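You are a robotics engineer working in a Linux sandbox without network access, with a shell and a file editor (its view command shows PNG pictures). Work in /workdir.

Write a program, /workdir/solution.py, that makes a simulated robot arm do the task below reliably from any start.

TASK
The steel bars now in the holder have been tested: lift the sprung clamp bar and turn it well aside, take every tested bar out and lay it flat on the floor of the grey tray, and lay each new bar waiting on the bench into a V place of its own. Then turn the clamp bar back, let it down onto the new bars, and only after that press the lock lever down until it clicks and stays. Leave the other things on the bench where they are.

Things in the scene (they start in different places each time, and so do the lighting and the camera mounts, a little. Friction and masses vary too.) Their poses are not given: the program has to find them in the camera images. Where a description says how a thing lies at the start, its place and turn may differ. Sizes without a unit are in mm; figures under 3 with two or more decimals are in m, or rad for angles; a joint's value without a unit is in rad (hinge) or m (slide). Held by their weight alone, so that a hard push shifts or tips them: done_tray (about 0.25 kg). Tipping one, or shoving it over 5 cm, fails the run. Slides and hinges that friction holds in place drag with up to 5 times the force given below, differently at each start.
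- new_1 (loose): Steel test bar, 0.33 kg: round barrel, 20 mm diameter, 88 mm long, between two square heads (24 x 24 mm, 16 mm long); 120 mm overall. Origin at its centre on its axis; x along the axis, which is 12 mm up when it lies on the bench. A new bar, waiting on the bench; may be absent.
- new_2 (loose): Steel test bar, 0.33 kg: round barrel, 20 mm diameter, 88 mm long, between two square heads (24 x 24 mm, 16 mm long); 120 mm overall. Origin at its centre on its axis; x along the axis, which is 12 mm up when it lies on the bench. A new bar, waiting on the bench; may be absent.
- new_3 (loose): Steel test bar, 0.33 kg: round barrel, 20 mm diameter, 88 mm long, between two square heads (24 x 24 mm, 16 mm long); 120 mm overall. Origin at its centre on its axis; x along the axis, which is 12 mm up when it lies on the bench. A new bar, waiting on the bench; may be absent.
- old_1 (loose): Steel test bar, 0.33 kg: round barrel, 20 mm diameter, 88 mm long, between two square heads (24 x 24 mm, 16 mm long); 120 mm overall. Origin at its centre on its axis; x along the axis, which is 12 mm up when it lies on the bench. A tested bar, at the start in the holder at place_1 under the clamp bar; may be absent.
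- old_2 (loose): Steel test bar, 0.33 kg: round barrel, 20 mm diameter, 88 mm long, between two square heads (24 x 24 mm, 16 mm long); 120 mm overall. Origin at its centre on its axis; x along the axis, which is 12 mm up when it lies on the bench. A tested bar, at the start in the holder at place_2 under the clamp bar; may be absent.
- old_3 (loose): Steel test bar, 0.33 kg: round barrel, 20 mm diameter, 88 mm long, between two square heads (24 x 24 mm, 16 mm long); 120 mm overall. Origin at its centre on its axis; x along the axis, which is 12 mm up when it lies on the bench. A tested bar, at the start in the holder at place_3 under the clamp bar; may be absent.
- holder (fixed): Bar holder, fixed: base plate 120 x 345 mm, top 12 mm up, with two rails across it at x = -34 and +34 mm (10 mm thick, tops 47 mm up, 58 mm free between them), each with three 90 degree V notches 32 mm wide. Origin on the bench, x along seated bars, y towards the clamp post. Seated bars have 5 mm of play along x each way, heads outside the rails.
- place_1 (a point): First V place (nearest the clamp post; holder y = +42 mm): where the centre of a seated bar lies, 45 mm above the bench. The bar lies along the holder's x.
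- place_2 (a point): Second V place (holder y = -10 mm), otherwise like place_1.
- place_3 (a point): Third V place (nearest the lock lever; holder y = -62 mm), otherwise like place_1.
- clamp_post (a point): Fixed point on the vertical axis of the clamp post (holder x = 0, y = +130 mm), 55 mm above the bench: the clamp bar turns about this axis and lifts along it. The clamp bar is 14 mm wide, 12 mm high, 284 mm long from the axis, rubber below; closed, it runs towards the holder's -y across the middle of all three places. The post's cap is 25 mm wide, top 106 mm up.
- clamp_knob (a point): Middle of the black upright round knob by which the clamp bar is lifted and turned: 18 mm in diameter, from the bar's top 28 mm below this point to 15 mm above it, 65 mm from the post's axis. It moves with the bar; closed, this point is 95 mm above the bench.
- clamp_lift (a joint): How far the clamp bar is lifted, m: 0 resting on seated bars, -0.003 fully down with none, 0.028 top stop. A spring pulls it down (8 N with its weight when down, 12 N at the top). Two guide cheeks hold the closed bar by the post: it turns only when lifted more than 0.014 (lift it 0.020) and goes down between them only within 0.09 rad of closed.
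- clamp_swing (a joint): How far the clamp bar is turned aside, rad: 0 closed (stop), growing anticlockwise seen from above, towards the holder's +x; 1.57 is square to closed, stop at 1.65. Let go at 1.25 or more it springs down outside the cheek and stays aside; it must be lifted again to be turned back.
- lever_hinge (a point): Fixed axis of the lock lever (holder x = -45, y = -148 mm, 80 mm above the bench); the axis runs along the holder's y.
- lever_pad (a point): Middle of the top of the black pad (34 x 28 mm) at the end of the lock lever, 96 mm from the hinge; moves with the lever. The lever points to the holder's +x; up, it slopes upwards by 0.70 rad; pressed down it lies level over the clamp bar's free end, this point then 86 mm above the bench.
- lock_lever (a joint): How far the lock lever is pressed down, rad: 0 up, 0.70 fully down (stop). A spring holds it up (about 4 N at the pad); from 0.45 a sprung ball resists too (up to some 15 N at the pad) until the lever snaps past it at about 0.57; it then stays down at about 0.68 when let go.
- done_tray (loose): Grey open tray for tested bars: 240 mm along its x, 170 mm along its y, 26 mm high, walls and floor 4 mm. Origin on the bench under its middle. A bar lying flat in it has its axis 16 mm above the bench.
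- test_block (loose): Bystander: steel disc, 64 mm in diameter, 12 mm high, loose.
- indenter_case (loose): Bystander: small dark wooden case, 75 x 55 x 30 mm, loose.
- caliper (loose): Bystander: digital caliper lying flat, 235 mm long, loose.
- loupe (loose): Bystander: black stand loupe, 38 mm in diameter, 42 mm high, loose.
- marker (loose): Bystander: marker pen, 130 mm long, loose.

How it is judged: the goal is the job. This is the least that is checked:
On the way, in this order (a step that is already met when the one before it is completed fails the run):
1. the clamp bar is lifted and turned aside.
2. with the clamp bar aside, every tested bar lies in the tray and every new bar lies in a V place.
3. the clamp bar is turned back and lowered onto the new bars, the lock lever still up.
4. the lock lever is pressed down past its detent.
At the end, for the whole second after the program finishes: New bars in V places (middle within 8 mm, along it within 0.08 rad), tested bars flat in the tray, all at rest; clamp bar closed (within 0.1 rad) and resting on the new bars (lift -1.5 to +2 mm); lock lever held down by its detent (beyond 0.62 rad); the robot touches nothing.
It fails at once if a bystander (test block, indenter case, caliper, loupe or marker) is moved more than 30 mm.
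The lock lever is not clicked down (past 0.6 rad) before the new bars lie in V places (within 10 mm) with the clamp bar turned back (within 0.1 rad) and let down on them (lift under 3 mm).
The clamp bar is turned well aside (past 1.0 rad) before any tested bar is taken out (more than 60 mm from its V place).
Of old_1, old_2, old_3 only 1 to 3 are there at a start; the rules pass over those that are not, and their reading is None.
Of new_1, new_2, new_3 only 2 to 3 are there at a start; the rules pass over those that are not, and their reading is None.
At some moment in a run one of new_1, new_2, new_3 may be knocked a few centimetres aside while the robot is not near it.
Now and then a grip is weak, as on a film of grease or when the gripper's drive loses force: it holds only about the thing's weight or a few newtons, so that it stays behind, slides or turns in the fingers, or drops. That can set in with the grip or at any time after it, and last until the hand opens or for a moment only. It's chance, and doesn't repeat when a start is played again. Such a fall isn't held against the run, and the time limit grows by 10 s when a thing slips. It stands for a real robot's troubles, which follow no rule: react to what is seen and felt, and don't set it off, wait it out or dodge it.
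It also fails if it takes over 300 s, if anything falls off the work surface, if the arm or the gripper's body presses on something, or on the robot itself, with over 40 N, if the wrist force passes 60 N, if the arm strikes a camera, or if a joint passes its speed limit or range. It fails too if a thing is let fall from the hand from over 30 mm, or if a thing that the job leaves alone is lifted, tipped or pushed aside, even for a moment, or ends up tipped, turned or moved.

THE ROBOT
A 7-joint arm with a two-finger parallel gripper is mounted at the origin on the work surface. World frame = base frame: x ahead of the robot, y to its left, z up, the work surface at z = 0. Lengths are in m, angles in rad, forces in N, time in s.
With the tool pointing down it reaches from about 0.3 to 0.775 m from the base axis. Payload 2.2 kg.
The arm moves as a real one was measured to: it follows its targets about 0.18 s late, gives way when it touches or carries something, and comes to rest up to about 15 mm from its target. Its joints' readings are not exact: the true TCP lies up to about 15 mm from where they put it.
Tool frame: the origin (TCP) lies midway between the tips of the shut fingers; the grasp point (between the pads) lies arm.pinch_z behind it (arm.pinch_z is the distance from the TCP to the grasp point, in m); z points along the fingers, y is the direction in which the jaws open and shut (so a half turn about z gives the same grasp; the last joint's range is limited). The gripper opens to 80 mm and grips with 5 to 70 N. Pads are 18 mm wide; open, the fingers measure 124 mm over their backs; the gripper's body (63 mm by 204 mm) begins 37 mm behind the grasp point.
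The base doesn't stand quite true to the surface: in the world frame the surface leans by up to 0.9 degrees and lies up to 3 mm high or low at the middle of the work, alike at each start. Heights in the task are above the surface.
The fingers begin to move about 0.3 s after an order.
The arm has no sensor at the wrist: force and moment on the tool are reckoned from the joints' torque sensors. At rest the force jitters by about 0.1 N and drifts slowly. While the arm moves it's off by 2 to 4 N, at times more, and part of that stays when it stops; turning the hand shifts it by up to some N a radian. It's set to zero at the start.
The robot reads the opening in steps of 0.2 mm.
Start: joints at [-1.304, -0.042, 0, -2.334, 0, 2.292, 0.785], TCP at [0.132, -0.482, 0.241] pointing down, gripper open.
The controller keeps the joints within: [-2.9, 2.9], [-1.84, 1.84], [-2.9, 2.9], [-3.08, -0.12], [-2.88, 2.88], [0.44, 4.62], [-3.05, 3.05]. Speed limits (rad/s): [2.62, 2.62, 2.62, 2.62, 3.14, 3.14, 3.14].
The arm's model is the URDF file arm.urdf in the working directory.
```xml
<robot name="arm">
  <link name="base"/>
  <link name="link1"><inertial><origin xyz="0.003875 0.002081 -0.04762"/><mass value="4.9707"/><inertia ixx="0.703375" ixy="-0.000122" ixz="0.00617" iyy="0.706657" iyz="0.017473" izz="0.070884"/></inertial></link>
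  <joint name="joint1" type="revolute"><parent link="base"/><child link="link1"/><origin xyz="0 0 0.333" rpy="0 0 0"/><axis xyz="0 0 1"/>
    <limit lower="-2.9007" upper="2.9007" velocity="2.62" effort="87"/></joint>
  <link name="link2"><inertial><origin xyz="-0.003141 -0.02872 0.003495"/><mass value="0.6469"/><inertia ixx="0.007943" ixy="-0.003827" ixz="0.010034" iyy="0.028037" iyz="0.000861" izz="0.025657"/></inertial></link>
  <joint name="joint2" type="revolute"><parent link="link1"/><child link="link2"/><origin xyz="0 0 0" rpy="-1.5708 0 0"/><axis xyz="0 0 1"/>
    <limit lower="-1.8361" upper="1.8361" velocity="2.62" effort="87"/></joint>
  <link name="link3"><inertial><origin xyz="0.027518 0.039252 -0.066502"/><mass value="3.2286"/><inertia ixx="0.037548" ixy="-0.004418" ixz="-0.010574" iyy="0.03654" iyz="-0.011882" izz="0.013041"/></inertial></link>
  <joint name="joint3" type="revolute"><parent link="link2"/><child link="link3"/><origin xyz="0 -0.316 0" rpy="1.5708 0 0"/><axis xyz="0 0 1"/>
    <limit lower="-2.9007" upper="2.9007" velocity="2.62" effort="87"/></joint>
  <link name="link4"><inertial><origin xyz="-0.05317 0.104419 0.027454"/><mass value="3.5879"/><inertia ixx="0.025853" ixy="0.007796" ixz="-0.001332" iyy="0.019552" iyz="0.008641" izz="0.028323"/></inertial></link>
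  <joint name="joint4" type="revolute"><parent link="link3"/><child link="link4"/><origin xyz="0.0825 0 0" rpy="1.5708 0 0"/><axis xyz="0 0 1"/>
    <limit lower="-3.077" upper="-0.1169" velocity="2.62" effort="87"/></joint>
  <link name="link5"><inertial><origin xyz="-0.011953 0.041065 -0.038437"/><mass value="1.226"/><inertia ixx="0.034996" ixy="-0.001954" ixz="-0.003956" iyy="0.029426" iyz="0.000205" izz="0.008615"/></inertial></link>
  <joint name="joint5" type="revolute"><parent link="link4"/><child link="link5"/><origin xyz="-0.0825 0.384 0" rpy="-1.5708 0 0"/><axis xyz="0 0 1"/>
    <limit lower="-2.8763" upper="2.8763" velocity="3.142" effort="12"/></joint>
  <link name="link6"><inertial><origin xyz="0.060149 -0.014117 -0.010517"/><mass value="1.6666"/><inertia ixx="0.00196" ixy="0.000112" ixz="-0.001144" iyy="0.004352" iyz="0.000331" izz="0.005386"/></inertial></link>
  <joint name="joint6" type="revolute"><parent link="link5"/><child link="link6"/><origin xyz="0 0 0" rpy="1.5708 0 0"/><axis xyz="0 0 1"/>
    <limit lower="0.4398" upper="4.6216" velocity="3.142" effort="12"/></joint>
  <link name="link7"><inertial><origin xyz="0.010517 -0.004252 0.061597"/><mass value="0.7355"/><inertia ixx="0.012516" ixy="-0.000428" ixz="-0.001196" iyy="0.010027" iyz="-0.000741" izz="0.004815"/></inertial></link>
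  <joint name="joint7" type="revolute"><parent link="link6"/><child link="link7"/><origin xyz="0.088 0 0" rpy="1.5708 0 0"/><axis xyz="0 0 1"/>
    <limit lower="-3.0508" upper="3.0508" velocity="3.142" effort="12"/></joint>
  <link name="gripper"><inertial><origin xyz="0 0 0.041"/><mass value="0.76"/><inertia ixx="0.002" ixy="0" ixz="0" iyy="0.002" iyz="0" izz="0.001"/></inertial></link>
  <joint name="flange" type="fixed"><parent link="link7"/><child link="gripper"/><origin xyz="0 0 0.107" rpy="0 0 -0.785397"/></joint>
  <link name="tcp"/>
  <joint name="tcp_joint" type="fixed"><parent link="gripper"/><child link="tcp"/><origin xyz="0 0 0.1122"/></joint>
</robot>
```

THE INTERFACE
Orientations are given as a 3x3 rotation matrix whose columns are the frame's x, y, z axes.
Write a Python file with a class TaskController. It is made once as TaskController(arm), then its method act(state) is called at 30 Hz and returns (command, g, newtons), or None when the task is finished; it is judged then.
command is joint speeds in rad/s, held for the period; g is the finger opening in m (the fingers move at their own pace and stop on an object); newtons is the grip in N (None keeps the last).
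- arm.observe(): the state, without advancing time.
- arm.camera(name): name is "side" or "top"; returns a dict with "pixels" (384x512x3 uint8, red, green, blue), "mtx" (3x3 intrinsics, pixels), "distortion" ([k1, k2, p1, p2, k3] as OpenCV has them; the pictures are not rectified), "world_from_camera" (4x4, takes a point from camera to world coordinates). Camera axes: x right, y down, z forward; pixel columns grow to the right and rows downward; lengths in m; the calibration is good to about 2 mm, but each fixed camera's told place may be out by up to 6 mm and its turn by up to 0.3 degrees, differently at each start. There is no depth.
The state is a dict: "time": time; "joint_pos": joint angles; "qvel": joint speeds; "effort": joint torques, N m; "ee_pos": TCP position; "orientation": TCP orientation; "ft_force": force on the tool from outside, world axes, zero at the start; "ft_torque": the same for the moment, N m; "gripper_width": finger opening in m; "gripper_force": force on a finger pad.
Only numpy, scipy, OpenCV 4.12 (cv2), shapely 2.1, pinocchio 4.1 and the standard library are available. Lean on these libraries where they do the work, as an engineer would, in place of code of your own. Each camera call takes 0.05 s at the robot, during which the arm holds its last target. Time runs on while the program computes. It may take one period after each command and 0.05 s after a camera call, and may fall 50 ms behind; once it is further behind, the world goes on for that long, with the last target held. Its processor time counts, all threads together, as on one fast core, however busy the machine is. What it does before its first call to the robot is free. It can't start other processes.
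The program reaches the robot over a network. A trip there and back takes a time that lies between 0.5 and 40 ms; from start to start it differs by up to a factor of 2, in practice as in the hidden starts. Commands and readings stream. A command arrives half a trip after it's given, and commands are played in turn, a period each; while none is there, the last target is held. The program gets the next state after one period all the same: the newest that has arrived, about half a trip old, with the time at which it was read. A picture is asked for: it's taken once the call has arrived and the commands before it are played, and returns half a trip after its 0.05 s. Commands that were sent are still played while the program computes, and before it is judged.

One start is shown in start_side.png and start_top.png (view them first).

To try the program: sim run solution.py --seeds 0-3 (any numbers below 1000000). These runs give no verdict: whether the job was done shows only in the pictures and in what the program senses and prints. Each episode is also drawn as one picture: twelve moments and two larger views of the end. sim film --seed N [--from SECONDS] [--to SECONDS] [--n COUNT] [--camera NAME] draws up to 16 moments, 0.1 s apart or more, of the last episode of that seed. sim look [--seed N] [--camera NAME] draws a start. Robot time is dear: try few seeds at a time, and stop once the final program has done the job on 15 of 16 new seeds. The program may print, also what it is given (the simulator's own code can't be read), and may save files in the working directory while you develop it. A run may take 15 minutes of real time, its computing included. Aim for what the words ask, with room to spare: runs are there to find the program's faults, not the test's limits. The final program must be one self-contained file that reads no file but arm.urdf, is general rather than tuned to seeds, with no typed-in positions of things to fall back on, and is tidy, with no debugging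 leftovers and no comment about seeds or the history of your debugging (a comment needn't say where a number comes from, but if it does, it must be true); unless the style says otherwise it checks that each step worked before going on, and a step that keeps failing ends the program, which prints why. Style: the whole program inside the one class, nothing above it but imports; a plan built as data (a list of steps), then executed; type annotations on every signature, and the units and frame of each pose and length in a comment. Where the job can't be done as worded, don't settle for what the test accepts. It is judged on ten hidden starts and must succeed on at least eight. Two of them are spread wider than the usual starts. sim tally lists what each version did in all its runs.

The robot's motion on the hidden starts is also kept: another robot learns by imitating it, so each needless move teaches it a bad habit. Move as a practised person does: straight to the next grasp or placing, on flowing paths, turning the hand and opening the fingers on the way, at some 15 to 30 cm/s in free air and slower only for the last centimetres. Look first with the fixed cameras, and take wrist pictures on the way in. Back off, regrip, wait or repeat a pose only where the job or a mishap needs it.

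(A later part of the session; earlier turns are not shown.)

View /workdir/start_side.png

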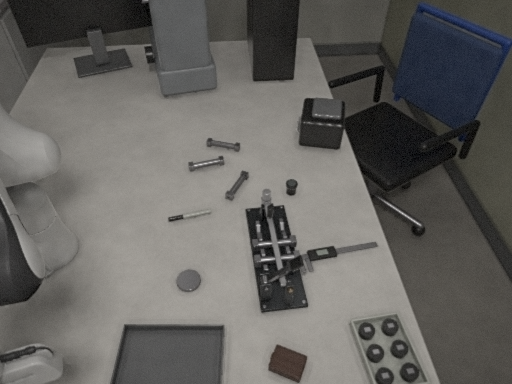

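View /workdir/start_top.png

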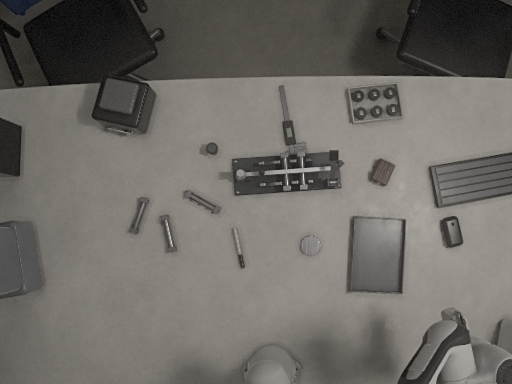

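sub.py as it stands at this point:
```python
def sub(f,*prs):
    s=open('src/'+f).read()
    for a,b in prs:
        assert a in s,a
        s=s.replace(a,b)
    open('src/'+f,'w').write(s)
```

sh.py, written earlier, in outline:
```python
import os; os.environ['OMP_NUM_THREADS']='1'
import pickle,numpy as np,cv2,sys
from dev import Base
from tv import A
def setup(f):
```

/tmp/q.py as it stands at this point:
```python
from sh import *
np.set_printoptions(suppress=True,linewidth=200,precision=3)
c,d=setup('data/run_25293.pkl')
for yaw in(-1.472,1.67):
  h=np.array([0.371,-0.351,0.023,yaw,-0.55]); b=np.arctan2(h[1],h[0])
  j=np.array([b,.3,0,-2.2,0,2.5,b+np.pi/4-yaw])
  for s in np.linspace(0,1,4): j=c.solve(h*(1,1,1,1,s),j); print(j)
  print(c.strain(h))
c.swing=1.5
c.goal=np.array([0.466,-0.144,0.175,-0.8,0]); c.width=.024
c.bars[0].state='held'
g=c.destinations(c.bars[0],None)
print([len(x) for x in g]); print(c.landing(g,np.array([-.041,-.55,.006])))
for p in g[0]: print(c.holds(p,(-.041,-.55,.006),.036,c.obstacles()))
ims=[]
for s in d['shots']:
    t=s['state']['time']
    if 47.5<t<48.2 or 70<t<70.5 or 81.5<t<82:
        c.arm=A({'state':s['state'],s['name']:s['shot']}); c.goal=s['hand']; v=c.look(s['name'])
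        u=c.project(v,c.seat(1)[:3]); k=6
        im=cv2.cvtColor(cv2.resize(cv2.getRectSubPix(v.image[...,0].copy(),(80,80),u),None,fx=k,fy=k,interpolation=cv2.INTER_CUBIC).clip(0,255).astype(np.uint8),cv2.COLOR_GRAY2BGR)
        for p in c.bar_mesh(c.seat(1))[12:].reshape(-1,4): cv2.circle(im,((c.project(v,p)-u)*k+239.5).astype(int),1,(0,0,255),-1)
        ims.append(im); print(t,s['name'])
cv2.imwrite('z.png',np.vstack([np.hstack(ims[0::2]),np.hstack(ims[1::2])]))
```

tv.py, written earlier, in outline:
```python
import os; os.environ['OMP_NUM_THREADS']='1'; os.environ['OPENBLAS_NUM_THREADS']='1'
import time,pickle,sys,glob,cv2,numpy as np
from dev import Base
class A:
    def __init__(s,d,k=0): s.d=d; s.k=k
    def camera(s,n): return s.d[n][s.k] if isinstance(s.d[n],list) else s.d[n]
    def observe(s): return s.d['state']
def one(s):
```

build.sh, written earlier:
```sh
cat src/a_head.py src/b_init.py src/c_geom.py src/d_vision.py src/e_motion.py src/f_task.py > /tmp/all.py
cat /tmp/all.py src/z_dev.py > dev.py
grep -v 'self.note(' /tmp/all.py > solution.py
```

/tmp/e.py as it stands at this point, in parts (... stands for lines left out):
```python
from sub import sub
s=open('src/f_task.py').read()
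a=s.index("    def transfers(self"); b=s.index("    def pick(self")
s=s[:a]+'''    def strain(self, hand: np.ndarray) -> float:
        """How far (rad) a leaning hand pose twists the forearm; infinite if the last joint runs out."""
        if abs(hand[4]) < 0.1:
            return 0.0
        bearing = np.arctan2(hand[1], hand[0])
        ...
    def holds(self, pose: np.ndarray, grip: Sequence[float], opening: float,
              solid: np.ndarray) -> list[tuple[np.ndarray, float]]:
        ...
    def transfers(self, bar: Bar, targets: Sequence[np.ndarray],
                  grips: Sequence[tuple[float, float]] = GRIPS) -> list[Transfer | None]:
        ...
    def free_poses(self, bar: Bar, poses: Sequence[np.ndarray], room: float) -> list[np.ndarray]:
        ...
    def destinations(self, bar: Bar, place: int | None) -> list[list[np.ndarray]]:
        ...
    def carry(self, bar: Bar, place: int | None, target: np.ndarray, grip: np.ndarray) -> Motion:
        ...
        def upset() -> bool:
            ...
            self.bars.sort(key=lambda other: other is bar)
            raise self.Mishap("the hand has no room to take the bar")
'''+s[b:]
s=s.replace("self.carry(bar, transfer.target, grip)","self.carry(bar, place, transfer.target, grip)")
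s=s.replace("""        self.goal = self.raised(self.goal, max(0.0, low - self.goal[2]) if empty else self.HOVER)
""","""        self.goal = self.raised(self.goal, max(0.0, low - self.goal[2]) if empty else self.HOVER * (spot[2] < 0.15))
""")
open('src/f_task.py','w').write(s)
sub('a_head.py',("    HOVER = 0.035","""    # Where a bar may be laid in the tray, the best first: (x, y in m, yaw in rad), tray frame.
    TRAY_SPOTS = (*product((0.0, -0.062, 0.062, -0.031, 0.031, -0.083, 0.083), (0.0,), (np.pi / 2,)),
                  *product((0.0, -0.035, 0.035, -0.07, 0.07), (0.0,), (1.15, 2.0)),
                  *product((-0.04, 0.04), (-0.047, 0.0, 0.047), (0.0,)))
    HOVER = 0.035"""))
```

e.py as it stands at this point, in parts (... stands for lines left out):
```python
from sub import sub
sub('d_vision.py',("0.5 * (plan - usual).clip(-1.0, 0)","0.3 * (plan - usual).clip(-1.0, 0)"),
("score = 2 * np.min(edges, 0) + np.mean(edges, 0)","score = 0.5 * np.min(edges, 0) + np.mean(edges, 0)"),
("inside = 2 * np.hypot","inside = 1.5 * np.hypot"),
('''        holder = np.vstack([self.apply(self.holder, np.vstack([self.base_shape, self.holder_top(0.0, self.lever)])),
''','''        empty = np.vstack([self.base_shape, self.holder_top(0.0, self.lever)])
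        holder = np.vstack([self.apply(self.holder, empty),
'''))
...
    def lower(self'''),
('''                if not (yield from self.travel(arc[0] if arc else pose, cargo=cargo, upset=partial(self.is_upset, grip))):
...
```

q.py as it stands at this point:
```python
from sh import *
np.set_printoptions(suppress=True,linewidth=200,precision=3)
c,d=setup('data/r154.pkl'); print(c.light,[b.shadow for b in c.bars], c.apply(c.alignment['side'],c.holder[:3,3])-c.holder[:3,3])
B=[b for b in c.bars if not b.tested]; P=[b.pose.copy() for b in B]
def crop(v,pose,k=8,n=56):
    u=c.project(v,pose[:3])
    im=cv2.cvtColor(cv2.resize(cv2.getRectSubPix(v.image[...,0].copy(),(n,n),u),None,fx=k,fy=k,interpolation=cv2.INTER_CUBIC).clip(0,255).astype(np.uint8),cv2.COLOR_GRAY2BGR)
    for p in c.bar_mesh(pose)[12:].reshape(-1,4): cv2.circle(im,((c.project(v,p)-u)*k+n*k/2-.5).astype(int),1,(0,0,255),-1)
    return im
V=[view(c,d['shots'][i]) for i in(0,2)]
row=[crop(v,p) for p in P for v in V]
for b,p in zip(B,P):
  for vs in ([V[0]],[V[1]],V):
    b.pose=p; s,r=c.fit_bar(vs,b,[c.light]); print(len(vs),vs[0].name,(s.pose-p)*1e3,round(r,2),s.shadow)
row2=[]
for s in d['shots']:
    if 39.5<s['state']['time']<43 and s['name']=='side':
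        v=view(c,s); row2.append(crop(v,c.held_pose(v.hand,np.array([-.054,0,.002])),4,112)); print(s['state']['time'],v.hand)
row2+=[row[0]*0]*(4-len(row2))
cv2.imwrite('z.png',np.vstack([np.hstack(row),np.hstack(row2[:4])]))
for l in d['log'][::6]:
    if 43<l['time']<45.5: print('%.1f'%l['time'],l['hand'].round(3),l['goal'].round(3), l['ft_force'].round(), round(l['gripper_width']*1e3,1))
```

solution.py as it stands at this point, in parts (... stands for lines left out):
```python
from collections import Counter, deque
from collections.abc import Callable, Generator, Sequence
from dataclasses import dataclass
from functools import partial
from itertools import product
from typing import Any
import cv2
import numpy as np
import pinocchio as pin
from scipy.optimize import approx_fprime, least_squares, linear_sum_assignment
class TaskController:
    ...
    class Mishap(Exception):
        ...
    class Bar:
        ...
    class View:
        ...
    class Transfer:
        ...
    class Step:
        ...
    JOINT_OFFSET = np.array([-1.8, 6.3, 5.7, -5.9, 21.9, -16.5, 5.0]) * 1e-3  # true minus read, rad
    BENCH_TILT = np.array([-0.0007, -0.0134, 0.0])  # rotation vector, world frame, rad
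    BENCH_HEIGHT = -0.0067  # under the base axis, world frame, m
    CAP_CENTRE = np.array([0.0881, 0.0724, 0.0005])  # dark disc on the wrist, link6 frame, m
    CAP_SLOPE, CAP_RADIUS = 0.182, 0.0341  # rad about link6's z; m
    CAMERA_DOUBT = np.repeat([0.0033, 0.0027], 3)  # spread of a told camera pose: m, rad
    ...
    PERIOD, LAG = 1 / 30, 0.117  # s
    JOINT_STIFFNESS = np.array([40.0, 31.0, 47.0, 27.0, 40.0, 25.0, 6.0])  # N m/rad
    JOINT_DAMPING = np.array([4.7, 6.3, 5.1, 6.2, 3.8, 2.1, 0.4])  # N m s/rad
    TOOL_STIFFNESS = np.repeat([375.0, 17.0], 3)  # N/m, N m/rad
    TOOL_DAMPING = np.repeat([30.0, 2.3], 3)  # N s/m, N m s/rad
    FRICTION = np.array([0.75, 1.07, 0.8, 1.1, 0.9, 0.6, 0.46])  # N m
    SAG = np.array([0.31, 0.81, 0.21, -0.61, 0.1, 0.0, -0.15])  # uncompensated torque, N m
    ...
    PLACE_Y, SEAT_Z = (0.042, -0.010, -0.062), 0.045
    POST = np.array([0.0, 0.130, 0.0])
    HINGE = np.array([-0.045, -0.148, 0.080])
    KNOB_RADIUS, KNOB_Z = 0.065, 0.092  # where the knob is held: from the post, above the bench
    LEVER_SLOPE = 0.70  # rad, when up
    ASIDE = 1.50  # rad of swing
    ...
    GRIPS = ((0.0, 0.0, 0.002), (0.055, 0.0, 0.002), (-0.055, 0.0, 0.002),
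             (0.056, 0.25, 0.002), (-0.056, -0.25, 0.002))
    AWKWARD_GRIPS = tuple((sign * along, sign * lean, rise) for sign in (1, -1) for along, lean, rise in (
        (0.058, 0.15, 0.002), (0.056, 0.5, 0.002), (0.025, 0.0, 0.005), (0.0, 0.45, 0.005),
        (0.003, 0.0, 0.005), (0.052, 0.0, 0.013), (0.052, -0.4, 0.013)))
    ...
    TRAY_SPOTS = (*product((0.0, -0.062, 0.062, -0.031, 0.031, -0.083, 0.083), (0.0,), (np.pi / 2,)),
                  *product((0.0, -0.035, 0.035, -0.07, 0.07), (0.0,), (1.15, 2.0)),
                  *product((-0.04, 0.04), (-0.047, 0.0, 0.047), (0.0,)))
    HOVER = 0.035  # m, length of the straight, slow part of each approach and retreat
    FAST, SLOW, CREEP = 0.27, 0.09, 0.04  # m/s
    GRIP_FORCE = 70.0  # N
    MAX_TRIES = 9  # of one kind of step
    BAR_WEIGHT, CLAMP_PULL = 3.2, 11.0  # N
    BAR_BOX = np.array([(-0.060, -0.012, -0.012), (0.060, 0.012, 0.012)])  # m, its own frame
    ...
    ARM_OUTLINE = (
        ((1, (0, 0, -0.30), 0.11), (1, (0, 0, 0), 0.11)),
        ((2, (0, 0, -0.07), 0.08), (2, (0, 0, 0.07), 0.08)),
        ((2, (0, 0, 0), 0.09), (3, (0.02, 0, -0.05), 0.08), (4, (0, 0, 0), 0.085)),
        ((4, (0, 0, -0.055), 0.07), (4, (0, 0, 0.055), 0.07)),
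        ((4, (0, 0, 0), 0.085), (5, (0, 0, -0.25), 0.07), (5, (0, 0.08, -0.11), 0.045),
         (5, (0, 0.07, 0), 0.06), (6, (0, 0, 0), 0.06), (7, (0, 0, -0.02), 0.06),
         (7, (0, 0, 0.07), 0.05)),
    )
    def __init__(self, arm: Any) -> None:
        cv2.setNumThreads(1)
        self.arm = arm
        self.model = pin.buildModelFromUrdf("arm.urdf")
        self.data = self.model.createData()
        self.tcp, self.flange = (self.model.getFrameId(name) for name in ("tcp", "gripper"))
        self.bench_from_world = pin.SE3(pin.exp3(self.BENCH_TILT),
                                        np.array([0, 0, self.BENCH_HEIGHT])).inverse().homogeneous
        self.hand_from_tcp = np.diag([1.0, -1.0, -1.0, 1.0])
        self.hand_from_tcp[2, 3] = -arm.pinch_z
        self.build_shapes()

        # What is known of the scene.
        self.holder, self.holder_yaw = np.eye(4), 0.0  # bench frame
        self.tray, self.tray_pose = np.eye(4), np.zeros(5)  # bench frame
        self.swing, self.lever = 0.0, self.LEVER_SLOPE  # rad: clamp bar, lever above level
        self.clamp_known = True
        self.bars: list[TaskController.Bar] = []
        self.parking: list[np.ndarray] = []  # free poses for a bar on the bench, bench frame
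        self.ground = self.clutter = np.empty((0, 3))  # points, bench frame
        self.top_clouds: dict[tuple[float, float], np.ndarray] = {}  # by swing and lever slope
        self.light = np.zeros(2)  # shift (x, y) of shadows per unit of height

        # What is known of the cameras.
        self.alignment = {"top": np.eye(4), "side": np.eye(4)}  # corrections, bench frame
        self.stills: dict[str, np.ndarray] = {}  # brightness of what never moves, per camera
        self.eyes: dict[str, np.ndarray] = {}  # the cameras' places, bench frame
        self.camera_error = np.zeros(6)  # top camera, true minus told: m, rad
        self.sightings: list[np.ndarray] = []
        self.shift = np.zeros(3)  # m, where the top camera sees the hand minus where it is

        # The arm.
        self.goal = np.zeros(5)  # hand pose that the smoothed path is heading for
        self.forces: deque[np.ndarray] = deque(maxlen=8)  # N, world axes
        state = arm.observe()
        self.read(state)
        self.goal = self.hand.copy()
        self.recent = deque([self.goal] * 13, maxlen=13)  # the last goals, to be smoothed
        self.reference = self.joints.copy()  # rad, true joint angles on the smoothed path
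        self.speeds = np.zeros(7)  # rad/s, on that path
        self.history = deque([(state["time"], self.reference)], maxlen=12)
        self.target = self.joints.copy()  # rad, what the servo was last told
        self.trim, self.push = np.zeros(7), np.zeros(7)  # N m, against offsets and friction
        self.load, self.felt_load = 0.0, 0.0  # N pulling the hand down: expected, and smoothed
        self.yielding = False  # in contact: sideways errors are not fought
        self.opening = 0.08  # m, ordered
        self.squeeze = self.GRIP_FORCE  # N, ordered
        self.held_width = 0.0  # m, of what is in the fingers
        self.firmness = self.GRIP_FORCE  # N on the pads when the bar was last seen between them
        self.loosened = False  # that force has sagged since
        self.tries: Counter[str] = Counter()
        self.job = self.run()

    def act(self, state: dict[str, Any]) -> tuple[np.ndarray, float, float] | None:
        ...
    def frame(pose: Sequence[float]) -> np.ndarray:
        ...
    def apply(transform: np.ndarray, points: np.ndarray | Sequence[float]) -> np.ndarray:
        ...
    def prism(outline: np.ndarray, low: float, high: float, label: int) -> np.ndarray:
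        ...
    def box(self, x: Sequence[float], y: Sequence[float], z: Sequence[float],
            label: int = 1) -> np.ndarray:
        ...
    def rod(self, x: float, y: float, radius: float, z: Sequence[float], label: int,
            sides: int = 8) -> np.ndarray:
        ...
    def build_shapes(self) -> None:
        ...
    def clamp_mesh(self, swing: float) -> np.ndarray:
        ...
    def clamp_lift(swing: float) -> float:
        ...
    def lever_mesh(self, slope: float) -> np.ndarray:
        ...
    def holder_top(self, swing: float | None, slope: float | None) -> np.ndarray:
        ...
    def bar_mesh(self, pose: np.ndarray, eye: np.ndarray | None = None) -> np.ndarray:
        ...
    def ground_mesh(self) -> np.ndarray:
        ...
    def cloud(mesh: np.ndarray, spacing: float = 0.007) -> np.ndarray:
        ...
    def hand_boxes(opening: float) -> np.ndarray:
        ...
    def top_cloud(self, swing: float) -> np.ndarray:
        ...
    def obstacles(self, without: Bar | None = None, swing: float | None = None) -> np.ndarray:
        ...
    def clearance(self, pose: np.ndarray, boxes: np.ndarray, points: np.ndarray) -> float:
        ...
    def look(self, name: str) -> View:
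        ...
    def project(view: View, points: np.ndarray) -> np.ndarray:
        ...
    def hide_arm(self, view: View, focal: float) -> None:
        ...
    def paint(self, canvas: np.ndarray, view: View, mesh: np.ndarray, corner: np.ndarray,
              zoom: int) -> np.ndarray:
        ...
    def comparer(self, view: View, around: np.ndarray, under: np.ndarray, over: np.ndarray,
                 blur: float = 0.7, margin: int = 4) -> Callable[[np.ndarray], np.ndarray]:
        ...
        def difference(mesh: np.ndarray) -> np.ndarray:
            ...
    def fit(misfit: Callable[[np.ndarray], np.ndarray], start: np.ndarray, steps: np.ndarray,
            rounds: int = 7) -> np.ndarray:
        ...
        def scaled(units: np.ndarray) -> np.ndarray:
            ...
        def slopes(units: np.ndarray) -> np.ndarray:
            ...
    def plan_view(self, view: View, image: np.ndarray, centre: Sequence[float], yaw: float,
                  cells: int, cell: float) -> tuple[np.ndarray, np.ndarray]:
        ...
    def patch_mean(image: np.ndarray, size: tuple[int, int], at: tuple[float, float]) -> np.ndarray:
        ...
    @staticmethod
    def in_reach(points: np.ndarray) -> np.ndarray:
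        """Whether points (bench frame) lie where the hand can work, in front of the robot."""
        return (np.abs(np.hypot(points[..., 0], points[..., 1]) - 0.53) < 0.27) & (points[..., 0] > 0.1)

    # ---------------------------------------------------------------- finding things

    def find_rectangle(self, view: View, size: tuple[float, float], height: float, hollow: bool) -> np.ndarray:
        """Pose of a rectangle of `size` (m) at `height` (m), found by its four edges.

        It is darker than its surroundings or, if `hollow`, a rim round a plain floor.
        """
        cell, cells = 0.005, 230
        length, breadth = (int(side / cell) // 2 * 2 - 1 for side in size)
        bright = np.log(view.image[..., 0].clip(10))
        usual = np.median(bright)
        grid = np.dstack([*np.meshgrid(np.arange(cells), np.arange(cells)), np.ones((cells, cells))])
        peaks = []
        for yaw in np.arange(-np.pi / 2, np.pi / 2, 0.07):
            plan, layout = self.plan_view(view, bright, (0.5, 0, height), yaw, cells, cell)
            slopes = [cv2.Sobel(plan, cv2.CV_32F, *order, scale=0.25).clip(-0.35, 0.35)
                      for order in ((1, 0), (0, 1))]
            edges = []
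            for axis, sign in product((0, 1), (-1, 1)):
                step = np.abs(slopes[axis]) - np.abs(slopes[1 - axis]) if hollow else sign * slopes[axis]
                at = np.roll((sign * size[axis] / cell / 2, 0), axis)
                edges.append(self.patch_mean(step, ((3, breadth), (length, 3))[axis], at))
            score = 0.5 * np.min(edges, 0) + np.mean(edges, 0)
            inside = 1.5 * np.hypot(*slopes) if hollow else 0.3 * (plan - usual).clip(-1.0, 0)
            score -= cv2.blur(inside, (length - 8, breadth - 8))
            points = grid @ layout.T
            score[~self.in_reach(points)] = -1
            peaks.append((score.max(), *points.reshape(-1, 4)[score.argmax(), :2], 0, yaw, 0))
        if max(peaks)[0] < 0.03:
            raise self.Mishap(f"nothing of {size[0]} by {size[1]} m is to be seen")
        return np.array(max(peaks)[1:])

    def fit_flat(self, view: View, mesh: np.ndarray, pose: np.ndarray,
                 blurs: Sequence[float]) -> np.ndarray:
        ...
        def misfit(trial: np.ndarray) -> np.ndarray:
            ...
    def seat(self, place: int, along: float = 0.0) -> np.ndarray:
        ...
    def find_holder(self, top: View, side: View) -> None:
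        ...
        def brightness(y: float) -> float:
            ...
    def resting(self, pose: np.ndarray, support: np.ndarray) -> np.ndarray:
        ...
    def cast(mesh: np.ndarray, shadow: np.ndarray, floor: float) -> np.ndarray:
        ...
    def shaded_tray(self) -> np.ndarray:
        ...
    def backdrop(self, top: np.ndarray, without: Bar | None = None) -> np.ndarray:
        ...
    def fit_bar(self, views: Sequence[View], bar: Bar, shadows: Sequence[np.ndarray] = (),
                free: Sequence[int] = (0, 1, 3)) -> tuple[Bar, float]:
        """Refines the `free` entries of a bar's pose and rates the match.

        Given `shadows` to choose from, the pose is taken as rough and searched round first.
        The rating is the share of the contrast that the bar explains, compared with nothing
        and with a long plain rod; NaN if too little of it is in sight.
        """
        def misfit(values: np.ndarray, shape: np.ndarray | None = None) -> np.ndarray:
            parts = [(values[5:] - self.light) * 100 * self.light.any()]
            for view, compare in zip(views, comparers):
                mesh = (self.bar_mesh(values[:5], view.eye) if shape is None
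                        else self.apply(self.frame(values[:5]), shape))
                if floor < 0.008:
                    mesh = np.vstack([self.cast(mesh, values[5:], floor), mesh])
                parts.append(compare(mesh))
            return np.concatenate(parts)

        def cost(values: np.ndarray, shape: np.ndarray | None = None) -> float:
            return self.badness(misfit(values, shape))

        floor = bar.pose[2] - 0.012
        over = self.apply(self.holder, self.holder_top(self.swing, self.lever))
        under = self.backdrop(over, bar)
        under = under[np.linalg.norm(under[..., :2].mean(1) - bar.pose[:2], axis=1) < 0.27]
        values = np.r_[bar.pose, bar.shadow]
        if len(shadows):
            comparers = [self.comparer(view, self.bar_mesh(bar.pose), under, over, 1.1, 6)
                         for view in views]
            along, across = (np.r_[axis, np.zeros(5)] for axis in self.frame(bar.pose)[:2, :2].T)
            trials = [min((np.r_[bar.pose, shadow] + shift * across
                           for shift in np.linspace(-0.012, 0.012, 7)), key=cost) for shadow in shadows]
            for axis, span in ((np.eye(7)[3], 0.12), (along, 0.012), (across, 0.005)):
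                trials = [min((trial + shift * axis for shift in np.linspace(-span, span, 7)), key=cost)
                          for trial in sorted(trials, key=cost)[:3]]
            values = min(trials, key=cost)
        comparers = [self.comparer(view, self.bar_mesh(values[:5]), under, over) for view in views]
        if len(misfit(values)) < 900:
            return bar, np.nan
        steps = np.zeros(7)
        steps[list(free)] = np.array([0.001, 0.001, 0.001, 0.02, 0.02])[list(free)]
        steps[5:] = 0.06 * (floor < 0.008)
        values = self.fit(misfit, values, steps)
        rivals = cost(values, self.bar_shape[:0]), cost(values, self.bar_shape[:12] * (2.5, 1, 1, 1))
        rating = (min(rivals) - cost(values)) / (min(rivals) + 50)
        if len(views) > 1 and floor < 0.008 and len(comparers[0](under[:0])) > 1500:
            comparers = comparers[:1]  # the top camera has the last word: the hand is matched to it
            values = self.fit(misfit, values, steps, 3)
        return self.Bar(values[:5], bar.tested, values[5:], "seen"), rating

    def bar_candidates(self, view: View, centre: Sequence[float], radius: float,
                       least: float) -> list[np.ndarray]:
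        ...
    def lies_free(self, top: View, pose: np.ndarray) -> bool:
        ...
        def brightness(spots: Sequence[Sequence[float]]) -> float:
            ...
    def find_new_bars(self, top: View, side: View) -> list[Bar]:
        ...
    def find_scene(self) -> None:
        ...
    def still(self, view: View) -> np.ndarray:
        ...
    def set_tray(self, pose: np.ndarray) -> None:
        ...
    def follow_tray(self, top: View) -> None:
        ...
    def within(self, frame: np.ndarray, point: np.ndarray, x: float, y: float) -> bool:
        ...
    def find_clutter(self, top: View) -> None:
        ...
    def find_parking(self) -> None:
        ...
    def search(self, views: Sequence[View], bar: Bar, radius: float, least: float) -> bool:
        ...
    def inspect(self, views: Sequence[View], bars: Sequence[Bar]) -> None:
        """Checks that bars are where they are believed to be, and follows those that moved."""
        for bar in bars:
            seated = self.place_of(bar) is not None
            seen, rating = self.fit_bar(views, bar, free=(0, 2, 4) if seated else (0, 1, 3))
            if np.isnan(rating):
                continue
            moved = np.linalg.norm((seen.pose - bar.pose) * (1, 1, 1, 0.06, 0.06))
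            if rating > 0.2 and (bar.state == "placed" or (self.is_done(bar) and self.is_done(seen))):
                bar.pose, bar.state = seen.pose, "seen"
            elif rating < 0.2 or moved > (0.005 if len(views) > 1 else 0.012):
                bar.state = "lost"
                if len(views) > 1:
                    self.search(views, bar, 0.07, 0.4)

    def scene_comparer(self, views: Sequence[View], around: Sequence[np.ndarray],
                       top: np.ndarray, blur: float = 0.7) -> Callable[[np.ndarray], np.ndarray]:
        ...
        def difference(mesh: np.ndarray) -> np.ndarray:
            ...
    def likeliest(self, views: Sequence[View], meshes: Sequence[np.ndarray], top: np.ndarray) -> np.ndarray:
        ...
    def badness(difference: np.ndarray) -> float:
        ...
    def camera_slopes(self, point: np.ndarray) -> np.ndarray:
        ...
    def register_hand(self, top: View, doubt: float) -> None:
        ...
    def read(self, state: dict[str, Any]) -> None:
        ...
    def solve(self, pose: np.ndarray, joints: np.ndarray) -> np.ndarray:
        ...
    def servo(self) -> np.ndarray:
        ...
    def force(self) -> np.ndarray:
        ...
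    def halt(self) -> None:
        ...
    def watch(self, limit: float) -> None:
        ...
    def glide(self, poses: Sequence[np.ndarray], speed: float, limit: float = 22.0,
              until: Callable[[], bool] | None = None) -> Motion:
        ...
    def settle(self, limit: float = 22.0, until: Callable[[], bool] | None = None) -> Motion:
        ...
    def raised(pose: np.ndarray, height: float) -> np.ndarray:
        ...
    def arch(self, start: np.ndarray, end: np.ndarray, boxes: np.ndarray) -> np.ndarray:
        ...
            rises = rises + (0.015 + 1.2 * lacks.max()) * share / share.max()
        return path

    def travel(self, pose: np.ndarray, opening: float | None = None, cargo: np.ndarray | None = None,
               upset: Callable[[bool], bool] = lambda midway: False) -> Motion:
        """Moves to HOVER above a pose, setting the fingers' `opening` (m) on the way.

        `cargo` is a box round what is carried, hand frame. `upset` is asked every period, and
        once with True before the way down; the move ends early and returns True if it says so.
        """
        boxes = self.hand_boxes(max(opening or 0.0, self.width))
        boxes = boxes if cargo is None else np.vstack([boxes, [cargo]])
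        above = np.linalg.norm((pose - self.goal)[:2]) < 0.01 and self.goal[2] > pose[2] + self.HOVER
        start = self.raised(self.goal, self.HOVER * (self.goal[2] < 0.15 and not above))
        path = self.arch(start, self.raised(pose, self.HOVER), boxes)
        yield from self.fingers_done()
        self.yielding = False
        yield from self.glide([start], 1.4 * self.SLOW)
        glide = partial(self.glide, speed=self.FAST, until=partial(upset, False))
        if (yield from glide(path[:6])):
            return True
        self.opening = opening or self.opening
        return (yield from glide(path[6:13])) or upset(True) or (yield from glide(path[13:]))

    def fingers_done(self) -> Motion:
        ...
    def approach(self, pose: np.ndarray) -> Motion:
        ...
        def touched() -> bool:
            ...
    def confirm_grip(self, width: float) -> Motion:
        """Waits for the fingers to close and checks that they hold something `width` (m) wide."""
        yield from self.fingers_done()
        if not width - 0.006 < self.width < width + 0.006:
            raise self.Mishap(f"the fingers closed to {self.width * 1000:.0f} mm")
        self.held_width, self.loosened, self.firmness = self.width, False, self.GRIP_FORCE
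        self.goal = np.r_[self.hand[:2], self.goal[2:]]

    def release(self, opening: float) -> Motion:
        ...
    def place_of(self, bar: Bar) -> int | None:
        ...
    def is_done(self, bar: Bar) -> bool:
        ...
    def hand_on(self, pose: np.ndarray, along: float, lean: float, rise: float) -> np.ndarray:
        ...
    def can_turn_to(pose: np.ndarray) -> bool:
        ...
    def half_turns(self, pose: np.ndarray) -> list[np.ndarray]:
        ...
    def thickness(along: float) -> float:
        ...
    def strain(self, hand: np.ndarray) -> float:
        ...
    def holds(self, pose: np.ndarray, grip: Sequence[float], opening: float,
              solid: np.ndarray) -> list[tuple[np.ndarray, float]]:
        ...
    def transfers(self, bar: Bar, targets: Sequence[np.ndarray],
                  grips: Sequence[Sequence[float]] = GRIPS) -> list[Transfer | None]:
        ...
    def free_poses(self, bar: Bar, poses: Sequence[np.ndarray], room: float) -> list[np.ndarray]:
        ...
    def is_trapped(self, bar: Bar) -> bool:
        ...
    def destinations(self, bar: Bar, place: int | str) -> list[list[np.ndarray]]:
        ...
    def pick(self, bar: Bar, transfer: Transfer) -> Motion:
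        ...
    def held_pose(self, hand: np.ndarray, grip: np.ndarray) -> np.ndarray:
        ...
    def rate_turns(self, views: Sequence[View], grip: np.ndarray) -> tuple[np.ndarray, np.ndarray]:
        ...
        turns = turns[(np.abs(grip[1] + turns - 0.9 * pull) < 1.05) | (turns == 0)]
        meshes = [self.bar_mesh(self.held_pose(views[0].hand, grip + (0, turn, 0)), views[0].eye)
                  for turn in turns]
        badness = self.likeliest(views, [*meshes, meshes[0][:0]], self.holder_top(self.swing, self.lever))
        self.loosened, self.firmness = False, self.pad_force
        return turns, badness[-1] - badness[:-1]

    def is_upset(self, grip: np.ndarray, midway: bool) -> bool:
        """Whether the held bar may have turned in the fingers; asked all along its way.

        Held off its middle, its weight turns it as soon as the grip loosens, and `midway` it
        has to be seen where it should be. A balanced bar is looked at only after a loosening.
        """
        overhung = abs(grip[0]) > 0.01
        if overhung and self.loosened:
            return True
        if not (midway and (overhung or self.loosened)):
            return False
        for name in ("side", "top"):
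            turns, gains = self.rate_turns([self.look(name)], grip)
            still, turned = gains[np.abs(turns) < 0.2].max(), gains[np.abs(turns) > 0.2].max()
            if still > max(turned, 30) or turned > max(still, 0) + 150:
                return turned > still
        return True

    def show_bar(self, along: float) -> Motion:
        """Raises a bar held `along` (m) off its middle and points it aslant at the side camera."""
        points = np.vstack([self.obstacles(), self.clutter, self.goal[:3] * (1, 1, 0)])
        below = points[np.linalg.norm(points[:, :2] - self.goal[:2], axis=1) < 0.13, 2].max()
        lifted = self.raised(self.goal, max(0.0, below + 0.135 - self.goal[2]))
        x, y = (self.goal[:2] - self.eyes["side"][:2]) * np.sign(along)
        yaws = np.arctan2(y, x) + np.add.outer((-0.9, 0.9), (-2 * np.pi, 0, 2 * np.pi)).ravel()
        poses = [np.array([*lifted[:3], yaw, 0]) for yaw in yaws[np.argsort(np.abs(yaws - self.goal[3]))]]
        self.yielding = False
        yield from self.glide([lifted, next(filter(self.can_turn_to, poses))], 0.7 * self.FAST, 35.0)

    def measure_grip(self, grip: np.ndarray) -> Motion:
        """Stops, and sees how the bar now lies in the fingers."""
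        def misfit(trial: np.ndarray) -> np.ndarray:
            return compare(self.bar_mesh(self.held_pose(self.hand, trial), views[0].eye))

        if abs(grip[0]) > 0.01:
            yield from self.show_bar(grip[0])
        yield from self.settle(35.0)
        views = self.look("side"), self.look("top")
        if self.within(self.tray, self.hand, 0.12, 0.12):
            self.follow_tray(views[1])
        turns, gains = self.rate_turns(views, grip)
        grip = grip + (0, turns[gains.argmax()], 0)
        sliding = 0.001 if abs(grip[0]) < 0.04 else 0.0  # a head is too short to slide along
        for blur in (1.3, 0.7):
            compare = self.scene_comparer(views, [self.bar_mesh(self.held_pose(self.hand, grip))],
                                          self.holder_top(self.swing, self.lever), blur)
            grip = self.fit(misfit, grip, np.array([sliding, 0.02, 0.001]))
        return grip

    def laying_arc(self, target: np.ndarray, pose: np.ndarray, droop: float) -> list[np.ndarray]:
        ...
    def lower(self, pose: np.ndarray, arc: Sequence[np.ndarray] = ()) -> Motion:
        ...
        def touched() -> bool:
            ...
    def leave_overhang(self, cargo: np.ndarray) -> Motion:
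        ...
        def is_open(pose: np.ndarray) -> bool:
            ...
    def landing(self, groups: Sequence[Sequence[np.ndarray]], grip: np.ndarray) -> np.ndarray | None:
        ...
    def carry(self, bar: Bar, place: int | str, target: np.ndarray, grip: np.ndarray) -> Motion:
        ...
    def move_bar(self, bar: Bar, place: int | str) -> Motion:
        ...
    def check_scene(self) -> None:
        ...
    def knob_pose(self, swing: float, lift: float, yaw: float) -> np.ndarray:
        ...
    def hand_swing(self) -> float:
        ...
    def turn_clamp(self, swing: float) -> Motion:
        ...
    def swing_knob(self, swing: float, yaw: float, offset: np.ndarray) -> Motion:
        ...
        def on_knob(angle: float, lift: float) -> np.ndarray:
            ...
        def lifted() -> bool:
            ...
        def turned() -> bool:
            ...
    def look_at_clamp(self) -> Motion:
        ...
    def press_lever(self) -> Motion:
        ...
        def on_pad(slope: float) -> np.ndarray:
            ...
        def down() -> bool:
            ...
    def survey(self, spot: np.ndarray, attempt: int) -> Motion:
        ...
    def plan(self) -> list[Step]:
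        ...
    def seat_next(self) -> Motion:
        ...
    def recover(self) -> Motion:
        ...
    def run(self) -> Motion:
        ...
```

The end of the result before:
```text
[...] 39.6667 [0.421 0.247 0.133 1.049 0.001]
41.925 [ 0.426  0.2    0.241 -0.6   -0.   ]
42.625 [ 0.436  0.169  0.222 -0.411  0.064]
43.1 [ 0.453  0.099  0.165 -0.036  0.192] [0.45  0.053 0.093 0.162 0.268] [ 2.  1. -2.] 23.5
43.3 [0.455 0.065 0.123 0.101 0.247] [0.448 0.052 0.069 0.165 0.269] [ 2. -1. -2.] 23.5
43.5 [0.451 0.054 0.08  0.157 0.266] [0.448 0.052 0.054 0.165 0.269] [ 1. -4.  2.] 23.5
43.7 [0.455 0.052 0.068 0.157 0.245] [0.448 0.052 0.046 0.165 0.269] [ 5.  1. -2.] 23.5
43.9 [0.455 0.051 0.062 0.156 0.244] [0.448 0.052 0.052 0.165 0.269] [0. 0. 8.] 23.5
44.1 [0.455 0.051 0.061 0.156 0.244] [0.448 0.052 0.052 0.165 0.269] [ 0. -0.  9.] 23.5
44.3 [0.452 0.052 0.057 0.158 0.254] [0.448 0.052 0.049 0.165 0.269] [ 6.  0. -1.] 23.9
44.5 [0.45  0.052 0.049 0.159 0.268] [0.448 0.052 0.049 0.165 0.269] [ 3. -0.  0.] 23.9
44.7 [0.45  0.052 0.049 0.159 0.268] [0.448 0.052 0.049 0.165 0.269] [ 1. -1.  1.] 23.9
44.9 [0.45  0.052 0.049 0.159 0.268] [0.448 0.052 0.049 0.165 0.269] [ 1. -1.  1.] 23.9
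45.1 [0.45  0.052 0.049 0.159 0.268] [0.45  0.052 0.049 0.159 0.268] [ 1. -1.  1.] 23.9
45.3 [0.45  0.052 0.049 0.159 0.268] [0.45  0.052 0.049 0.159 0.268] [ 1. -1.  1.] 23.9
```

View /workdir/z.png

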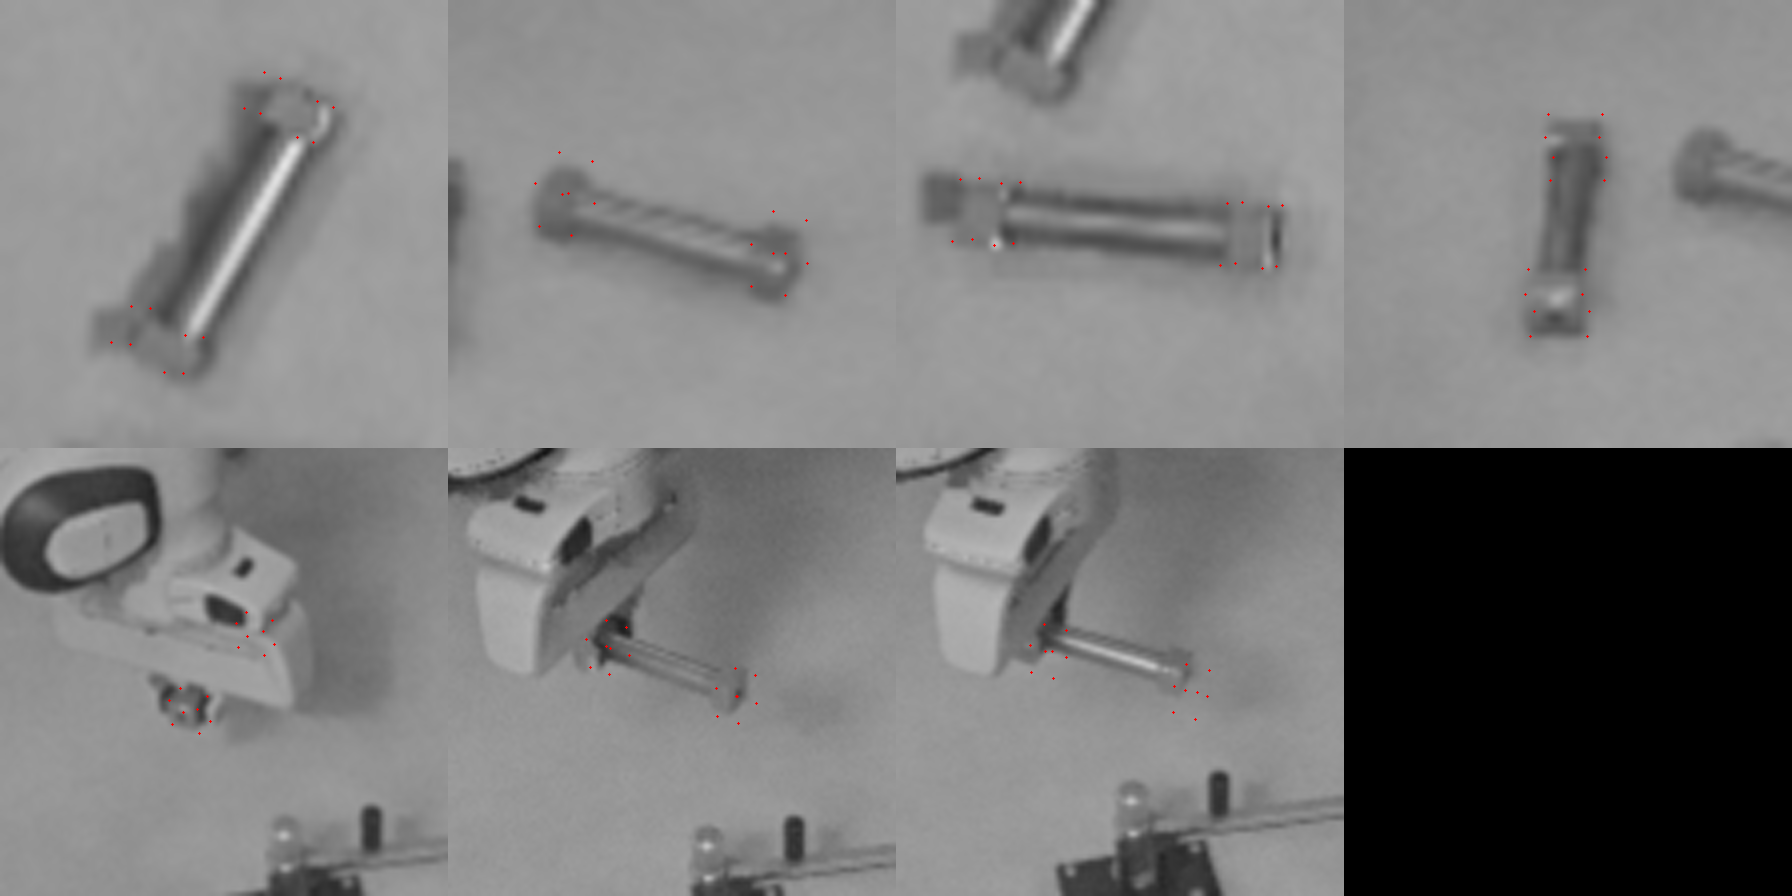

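```bash
cd /workdir && cat > e.py <<'E'
from sub import sub
s=open('src/f_task.py').read()
a=s.index("    def is_upset(self"); b=s.index("    def show_bar(")
s=s[:a]+'''    def is_upset(self, grip: np.ndarray, may_look: bool) -> bool:
        """Whether the held bar may have turned in the fingers; asked all along its way.

        Held off its middle, its weight turns it as soon as the grip loosens, and it is looked
        at once in any case. A balanced bar is looked at only after a loosening.
        """
        overhung = abs(grip[0]) > 0.01
        if overhung and self.loosened:
            return True
        if not (may_look and (self.loosened or (overhung and not self.grip_seen))):
            return False
        missing = False
        for name in ("side", "top"):
            view = self.look(name)
            turns, gains = self.rate_turns([view], grip)
            still, turned = gains[np.abs(turns) < 0.2].max(), gains[np.abs(turns) > 0.2].max()
            if still > max(turned, 30) or turned > max(still, 0) + 150:
                self.grip_seen = True
                return turned > still
            free_end = [(-np.copysign(x, grip[0]), 0, 0) for x in (0.02, 0.055)]
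            pixels = self.project(view, self.apply(self.frame(self.held_pose(view.hand, grip)), free_end))
            missing |= cv2.remap(1 - view.hidden, pixels[None].astype(np.float32), None, cv2.INTER_NEAREST).all()
        return missing

'''+s[b:]
open('src/f_task.py','w').write(s)
sub('f_task.py',
('''        grip = grip + (0, turns[gains.argmax()], 0)
        sliding = 0.001 if abs(grip[0]) < 0.04 else 0.0  # a head is too short to slide along
''','''        self.grip_seen, by_head = True, abs(grip[0]) > 0.04
        if by_head and abs(turns[gains.argmax()]) < 0.2:
            return grip  # so slight a turn is undone as the bar is set down
        grip = grip + (0, turns[gains.argmax()], 0)
'''),
("np.array([sliding, 0.02, 0.001])","np.array([0.0 if by_head else 0.001, 0.02, 0.001])"),
('''            missing |= cv2.remap(1 - view.hidden, pixels[None].astype(np.float32), None, cv2.INTER_NEAREST).all()
''','''            in_sight = cv2.remap(1 - view.hidden, pixels[None].astype(np.float32), None, cv2.INTER_NEAREST)
            missing |= bool(in_sight.all())
'''))
sub('e_motion.py',
("lambda midway: False","lambda may_look: False"),
("once with True before the way down; the move","twice with True, when it may take pictures; the move"),
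("        return (yield from glide(path[6:13])) or upset(True) or (yield from glide(path[13:]))\n",
 "        return ((yield from glide(path[6:13])) or upset(True) or (yield from glide(path[13:19]))\n                or upset(True) or (yield from glide(path[19:])))\n"),
("self.held_width, self.loosened, self.firmness = self.width, False, self.GRIP_FORCE","self.held_width, self.firmness = self.width, self.GRIP_FORCE\n        self.loosened = self.grip_seen = False"))
sub('b_init.py',("        self.firmness = self","        self.grip_seen = False  # the bar has been seen in the fingers\n        self.firmness = self"))
sub('d_vision.py',("        values = self.fit(misfit, values, steps)\n","        start, values = values, self.fit(misfit, values, steps)\n"),
("values = self.fit(misfit, values, steps, 3)","values = self.fit(misfit, min(start, values, key=cost), steps, 3)"),
("(0.005 if len(views) > 1 else 0.012)","(0.007 if len(views) > 1 else 0.012)"),
("    def find_rectangle(self, view: View, size: tuple[float, float], height: float, hollow: bool) -> np.ndarray:","    def find_rectangle(self, view: View, size: tuple[float, float], height: float,\n                       hollow: bool) -> np.ndarray:"))
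E
python e.py; sh build.sh; grep -n "is asked every" -B2 -A3 solution.py; cat > q.py <<'E'
from sh import *
np.set_printoptions(suppress=True,linewidth=200,precision=1)
c,d=setup('data/r154.pkl'); B=[b for b in c.bars if not b.tested]; P=[b.pose.copy() for b in B]; print(np.array(P)*1e3)
S=d['shots']
for i in range(3,len(S)-1):
    if S[i]['name']=='top' and S[i+1]['name']=='side' and S[i]['state']['time']<33:
        V=[view(c,S[i]),view(c,S[i+1])]; o=[]
        for b,p in zip(B,P): b.pose=p; s,r=c.fit_bar(V,b); o+=[(s.pose-p)[:2]*1e3,round(r,2)]
        print('%.1f'%S[i]['state']['time'],*o)
E
python q.py; python tv.py > tv.log; sed 's/H\[.*al//' tv.log | awk '{printf "%s:%s%s ",$1,$5,$7}' | md5sum
```

```text
1039-        """Moves to HOVER above a pose, setting the fingers' `opening` (m) on the way.
1040-
1041:        `cargo` is a box round what is carried, hand frame. `upset` is asked every period, and
1042-        twice with True, when it may take pictures; the move ends early and returns True if it says so.
1043-        """
1044-        boxes = self.hand_boxes(max(opening or 0.0, self.width))
[[ 517.3  414.    12.  2659.2    0. ]
 [ 409.5  397.2   12.  1494.4    0. ]]
7.4 [-1.5 -4.7] 0.38 [ 0.1 -1.2] 0.5
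12.8 [-0.3 -1.5] 0.32 [-0.  -1.1] 0.48
16.6 [-0.2 -2.4] 0.6 [ 0.3 -1.9] 0.53
20.1 [-0.9 -0.2] 0.58 [-0.  -1.2] 0.54
24.2 [0. 0.] 0.58 [ 0.1 -1.8] 0.52
29.1 [ 0.9 -0.4] 0.31 [ 0.4 -2.1] 0.55
d724133af048ce9ff6f40d0883a9dc2e  -
```

```bash
cd /workdir && cat > q.py <<'E'
from tv import *
def one(s):
    c=Base(A(pickle.load(open(f'data/s{s}.pkl','rb')))); c.note=lambda *a:None; c.find_scene(); cur=c.light.copy()
    top=c.look('top'); c.stills={}; B=[b for b in c.bars if not b.tested]; c.bars=[b for b in c.bars if b.tested]
    ways=[0.7*np.array([np.cos(w),np.sin(w)]) for w in np.arange(8)*np.pi/4]
    c.light=np.zeros(2); best=[]
    for w in ways:
        T=[c.fit_bar([top],c.Bar(b.pose,False,w,'lost'),[w]) for b in B]
        best.append((np.mean([r for _,r in T]),*np.median([b.shadow for b,_ in T],0)))
    ref=np.array(max(best)[1:])
    # darkness of the shadows cast by holder, tray and bars
    t=time.process_time()
    rough=c.find_rectangle(top,(.24,.17),.02,True); t=time.process_time()
    things=np.vstack([c.apply(c.holder,np.vstack([c.base_shape[:6],c.holder_top(0,.7)])),*[c.bar_mesh(b.pose) for b in c.bars+B]])
    Y=top.image[...,0].clip(1,255).astype(np.uint8); dark=(1-Y/cv2.medianBlur(Y,31).clip(1)).clip(-.1,.35)-.12
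    dark[c.paint(np.zeros_like(top.hidden),top,things,np.zeros(2),1)>0]=0
    G=[np.array((x,y)) for x in np.linspace(-1,1,9) for y in np.linspace(-1,1,9)]
    d=G[np.argmax([dark[c.paint(np.zeros_like(top.hidden),top,c.cast(things,g,0),np.zeros(2),1)>0].sum() for g in G])]
    return s,cur,ref,d,max(best)[0],time.process_time()-t
if __name__=='__main__':
    from multiprocessing import Pool
    np.set_printoptions(suppress=True,precision=2)
    S=sorted(int(f[6:-4]) for f in glob.glob('data/s[0-9]*.pkl')); R=Pool(4).map(one,S); pickle.dump(R,open('light.pkl','wb'))
    for r in R:
        if max(np.linalg.norm(r[1]-r[2]),np.linalg.norm(r[3]-r[2]))>.35: print(r[0],'cur',r[1],'ref',r[2],'dark',r[3],round(r[4],2))
    print(np.percentile([np.linalg.norm(r[2]) for r in R],[0,10,50,90,100]),R[0][-1])
E
python q.py
```

```text
0 cur [ 0.24 -0.51] ref [ 0.36 -0.53] dark [ 0.   -0.25] 0.65
1 cur [ 0.55 -0.31] ref [ 0.52 -0.33] dark [0. 0.] 0.62
2 cur [-0.11 -0.62] ref [-0.14 -0.66] dark [ 0.   -0.25] 0.59
4 cur [0.7  0.24] ref [0.74 0.25] dark [0. 0.] 0.63
6 cur [0.58 0.08] ref [0.64 0.04] dark [0.25 0.  ] 0.6
7 cur [-0.78 -0.14] ref [-0.77 -0.04] dark [ 0.   -0.25] 0.65
9 cur [ 0.2  -0.47] ref [ 0.21 -0.47] dark [ 0.5 -1. ] 0.65
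10 cur [ 0.51 -0.46] ref [ 0.49 -0.47] dark [ 0.   -0.25] 0.62
11 cur [0.58 0.5 ] ref [0.57 0.46] dark [0. 0.] 0.56
21 cur [-0.58 -0.03] ref [-0.64 -0.05] dark [-0.25 -0.25] 0.6
101 cur [-0.2  -0.37] ref [0.28 0.62] dark [ 0.   -0.25] 0.64
107 cur [0.77 0.05] ref [0.69 0.08] dark [0. 0.] 0.63
110 cur [ 0.2  -0.38] ref [-0.29  0.58] dark [ 0.   -0.25] 0.61
111 cur [0.42 0.75] ref [0.16 0.71] dark [0.   0.25] 0.61
112 cur [-0.88 -0.08] ref [-0.89 -0.1 ] dark [-0.25  0.  ] 0.67
113 cur [0.61 0.19] ref [0.69 0.22] dark [0.25 0.  ] 0.6
114 cur [-0.59 -0.85] ref [-0.56 -0.68] dark [-0.25 -0.25] 0.63
115 cur [-0.82 -0.04] ref [-0.85  0.  ] dark [-0.25 -0.25] 0.64
118 cur [ 0.35 -0.46] ref [ 0.38 -0.57] dark [ 0.   -0.25] 0.6
119 cur [0.57 0.46] ref [0.49 0.28] dark [0. 0.] 0.57
120 cur [0.49 0.4 ] ref [0.45 0.41] dark [0.   0.25] 0.59
123 cur [-0.53 -0.14] ref [-0.63 -0.18] dark [-0.25 -0.25] 0.6
128 cur [0.58 0.41] ref [0.58 0.33] dark [0.25 0.  ] 0.54
129 cur [0.01 0.51] ref [-0.49  0.49] dark [0. 0.] 0.54
130 cur [ 0.02 -0.73] ref [-0.01 -0.68] dark [ 0.   -0.25] 0.74
131 cur [0.57 0.53] ref [0.32 0.58] dark [0. 0.] 0.63
135 cur [ 0.21 -0.67] ref [ 0.25 -0.68] dark [ 0.   -0.25] 0.57
136 cur [ 0.68 -0.06] ref [ 0.67 -0.02] dark [ 0.   -0.25] 0.61
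138 cur [-0.39 -0.6 ] ref [-0.41 -0.63] dark [ 0.   -0.25] 0.67
139 cur [-0.81  0.08] ref [-0.88  0.07] dark [-0.25  0.  ] 0.69
141 cur [ 0.06 -0.64] ref [ 0.12 -0.7 ] dark [ 0.   -0.25] 0.62
144 cur [0.67 0.07] ref [0.51 0.16] dark [0.   0.25] 0.69
145 cur [ 0.49 -0.14] ref [ 0.56 -0.23] dark [ 0.   -0.25] 0.63
146 cur [-0.88 -0.31] ref [-0.91 -0.28] dark [-0.25 -0.25] 0.6
150 cur [0.65 0.08] ref [0.66 0.06] dark [0.25 0.  ] 0.67
154 cur [-0.35 -0.47] ref [0.17 0.93] dark [0.25 0.75] 0.6
157 cur [ 0.31 -0.52] ref [ 0.3  -0.52] dark [ 0.   -0.25] 0.69
159 cur [-0.81  0.53] ref [-0.76  0.44] dark [-0.25  0.25] 0.64
161 cur [-1.22  0.35] ref [-1.05  0.34] dark [0. 0.] 0.58
162 cur [-0.07 -0.6 ] ref [-0.07 -0.62] dark [ 0.   -0.25] 0.66
[0.42 0.51 0.67 0.88 1.1 ] 0.038699675999999794
```

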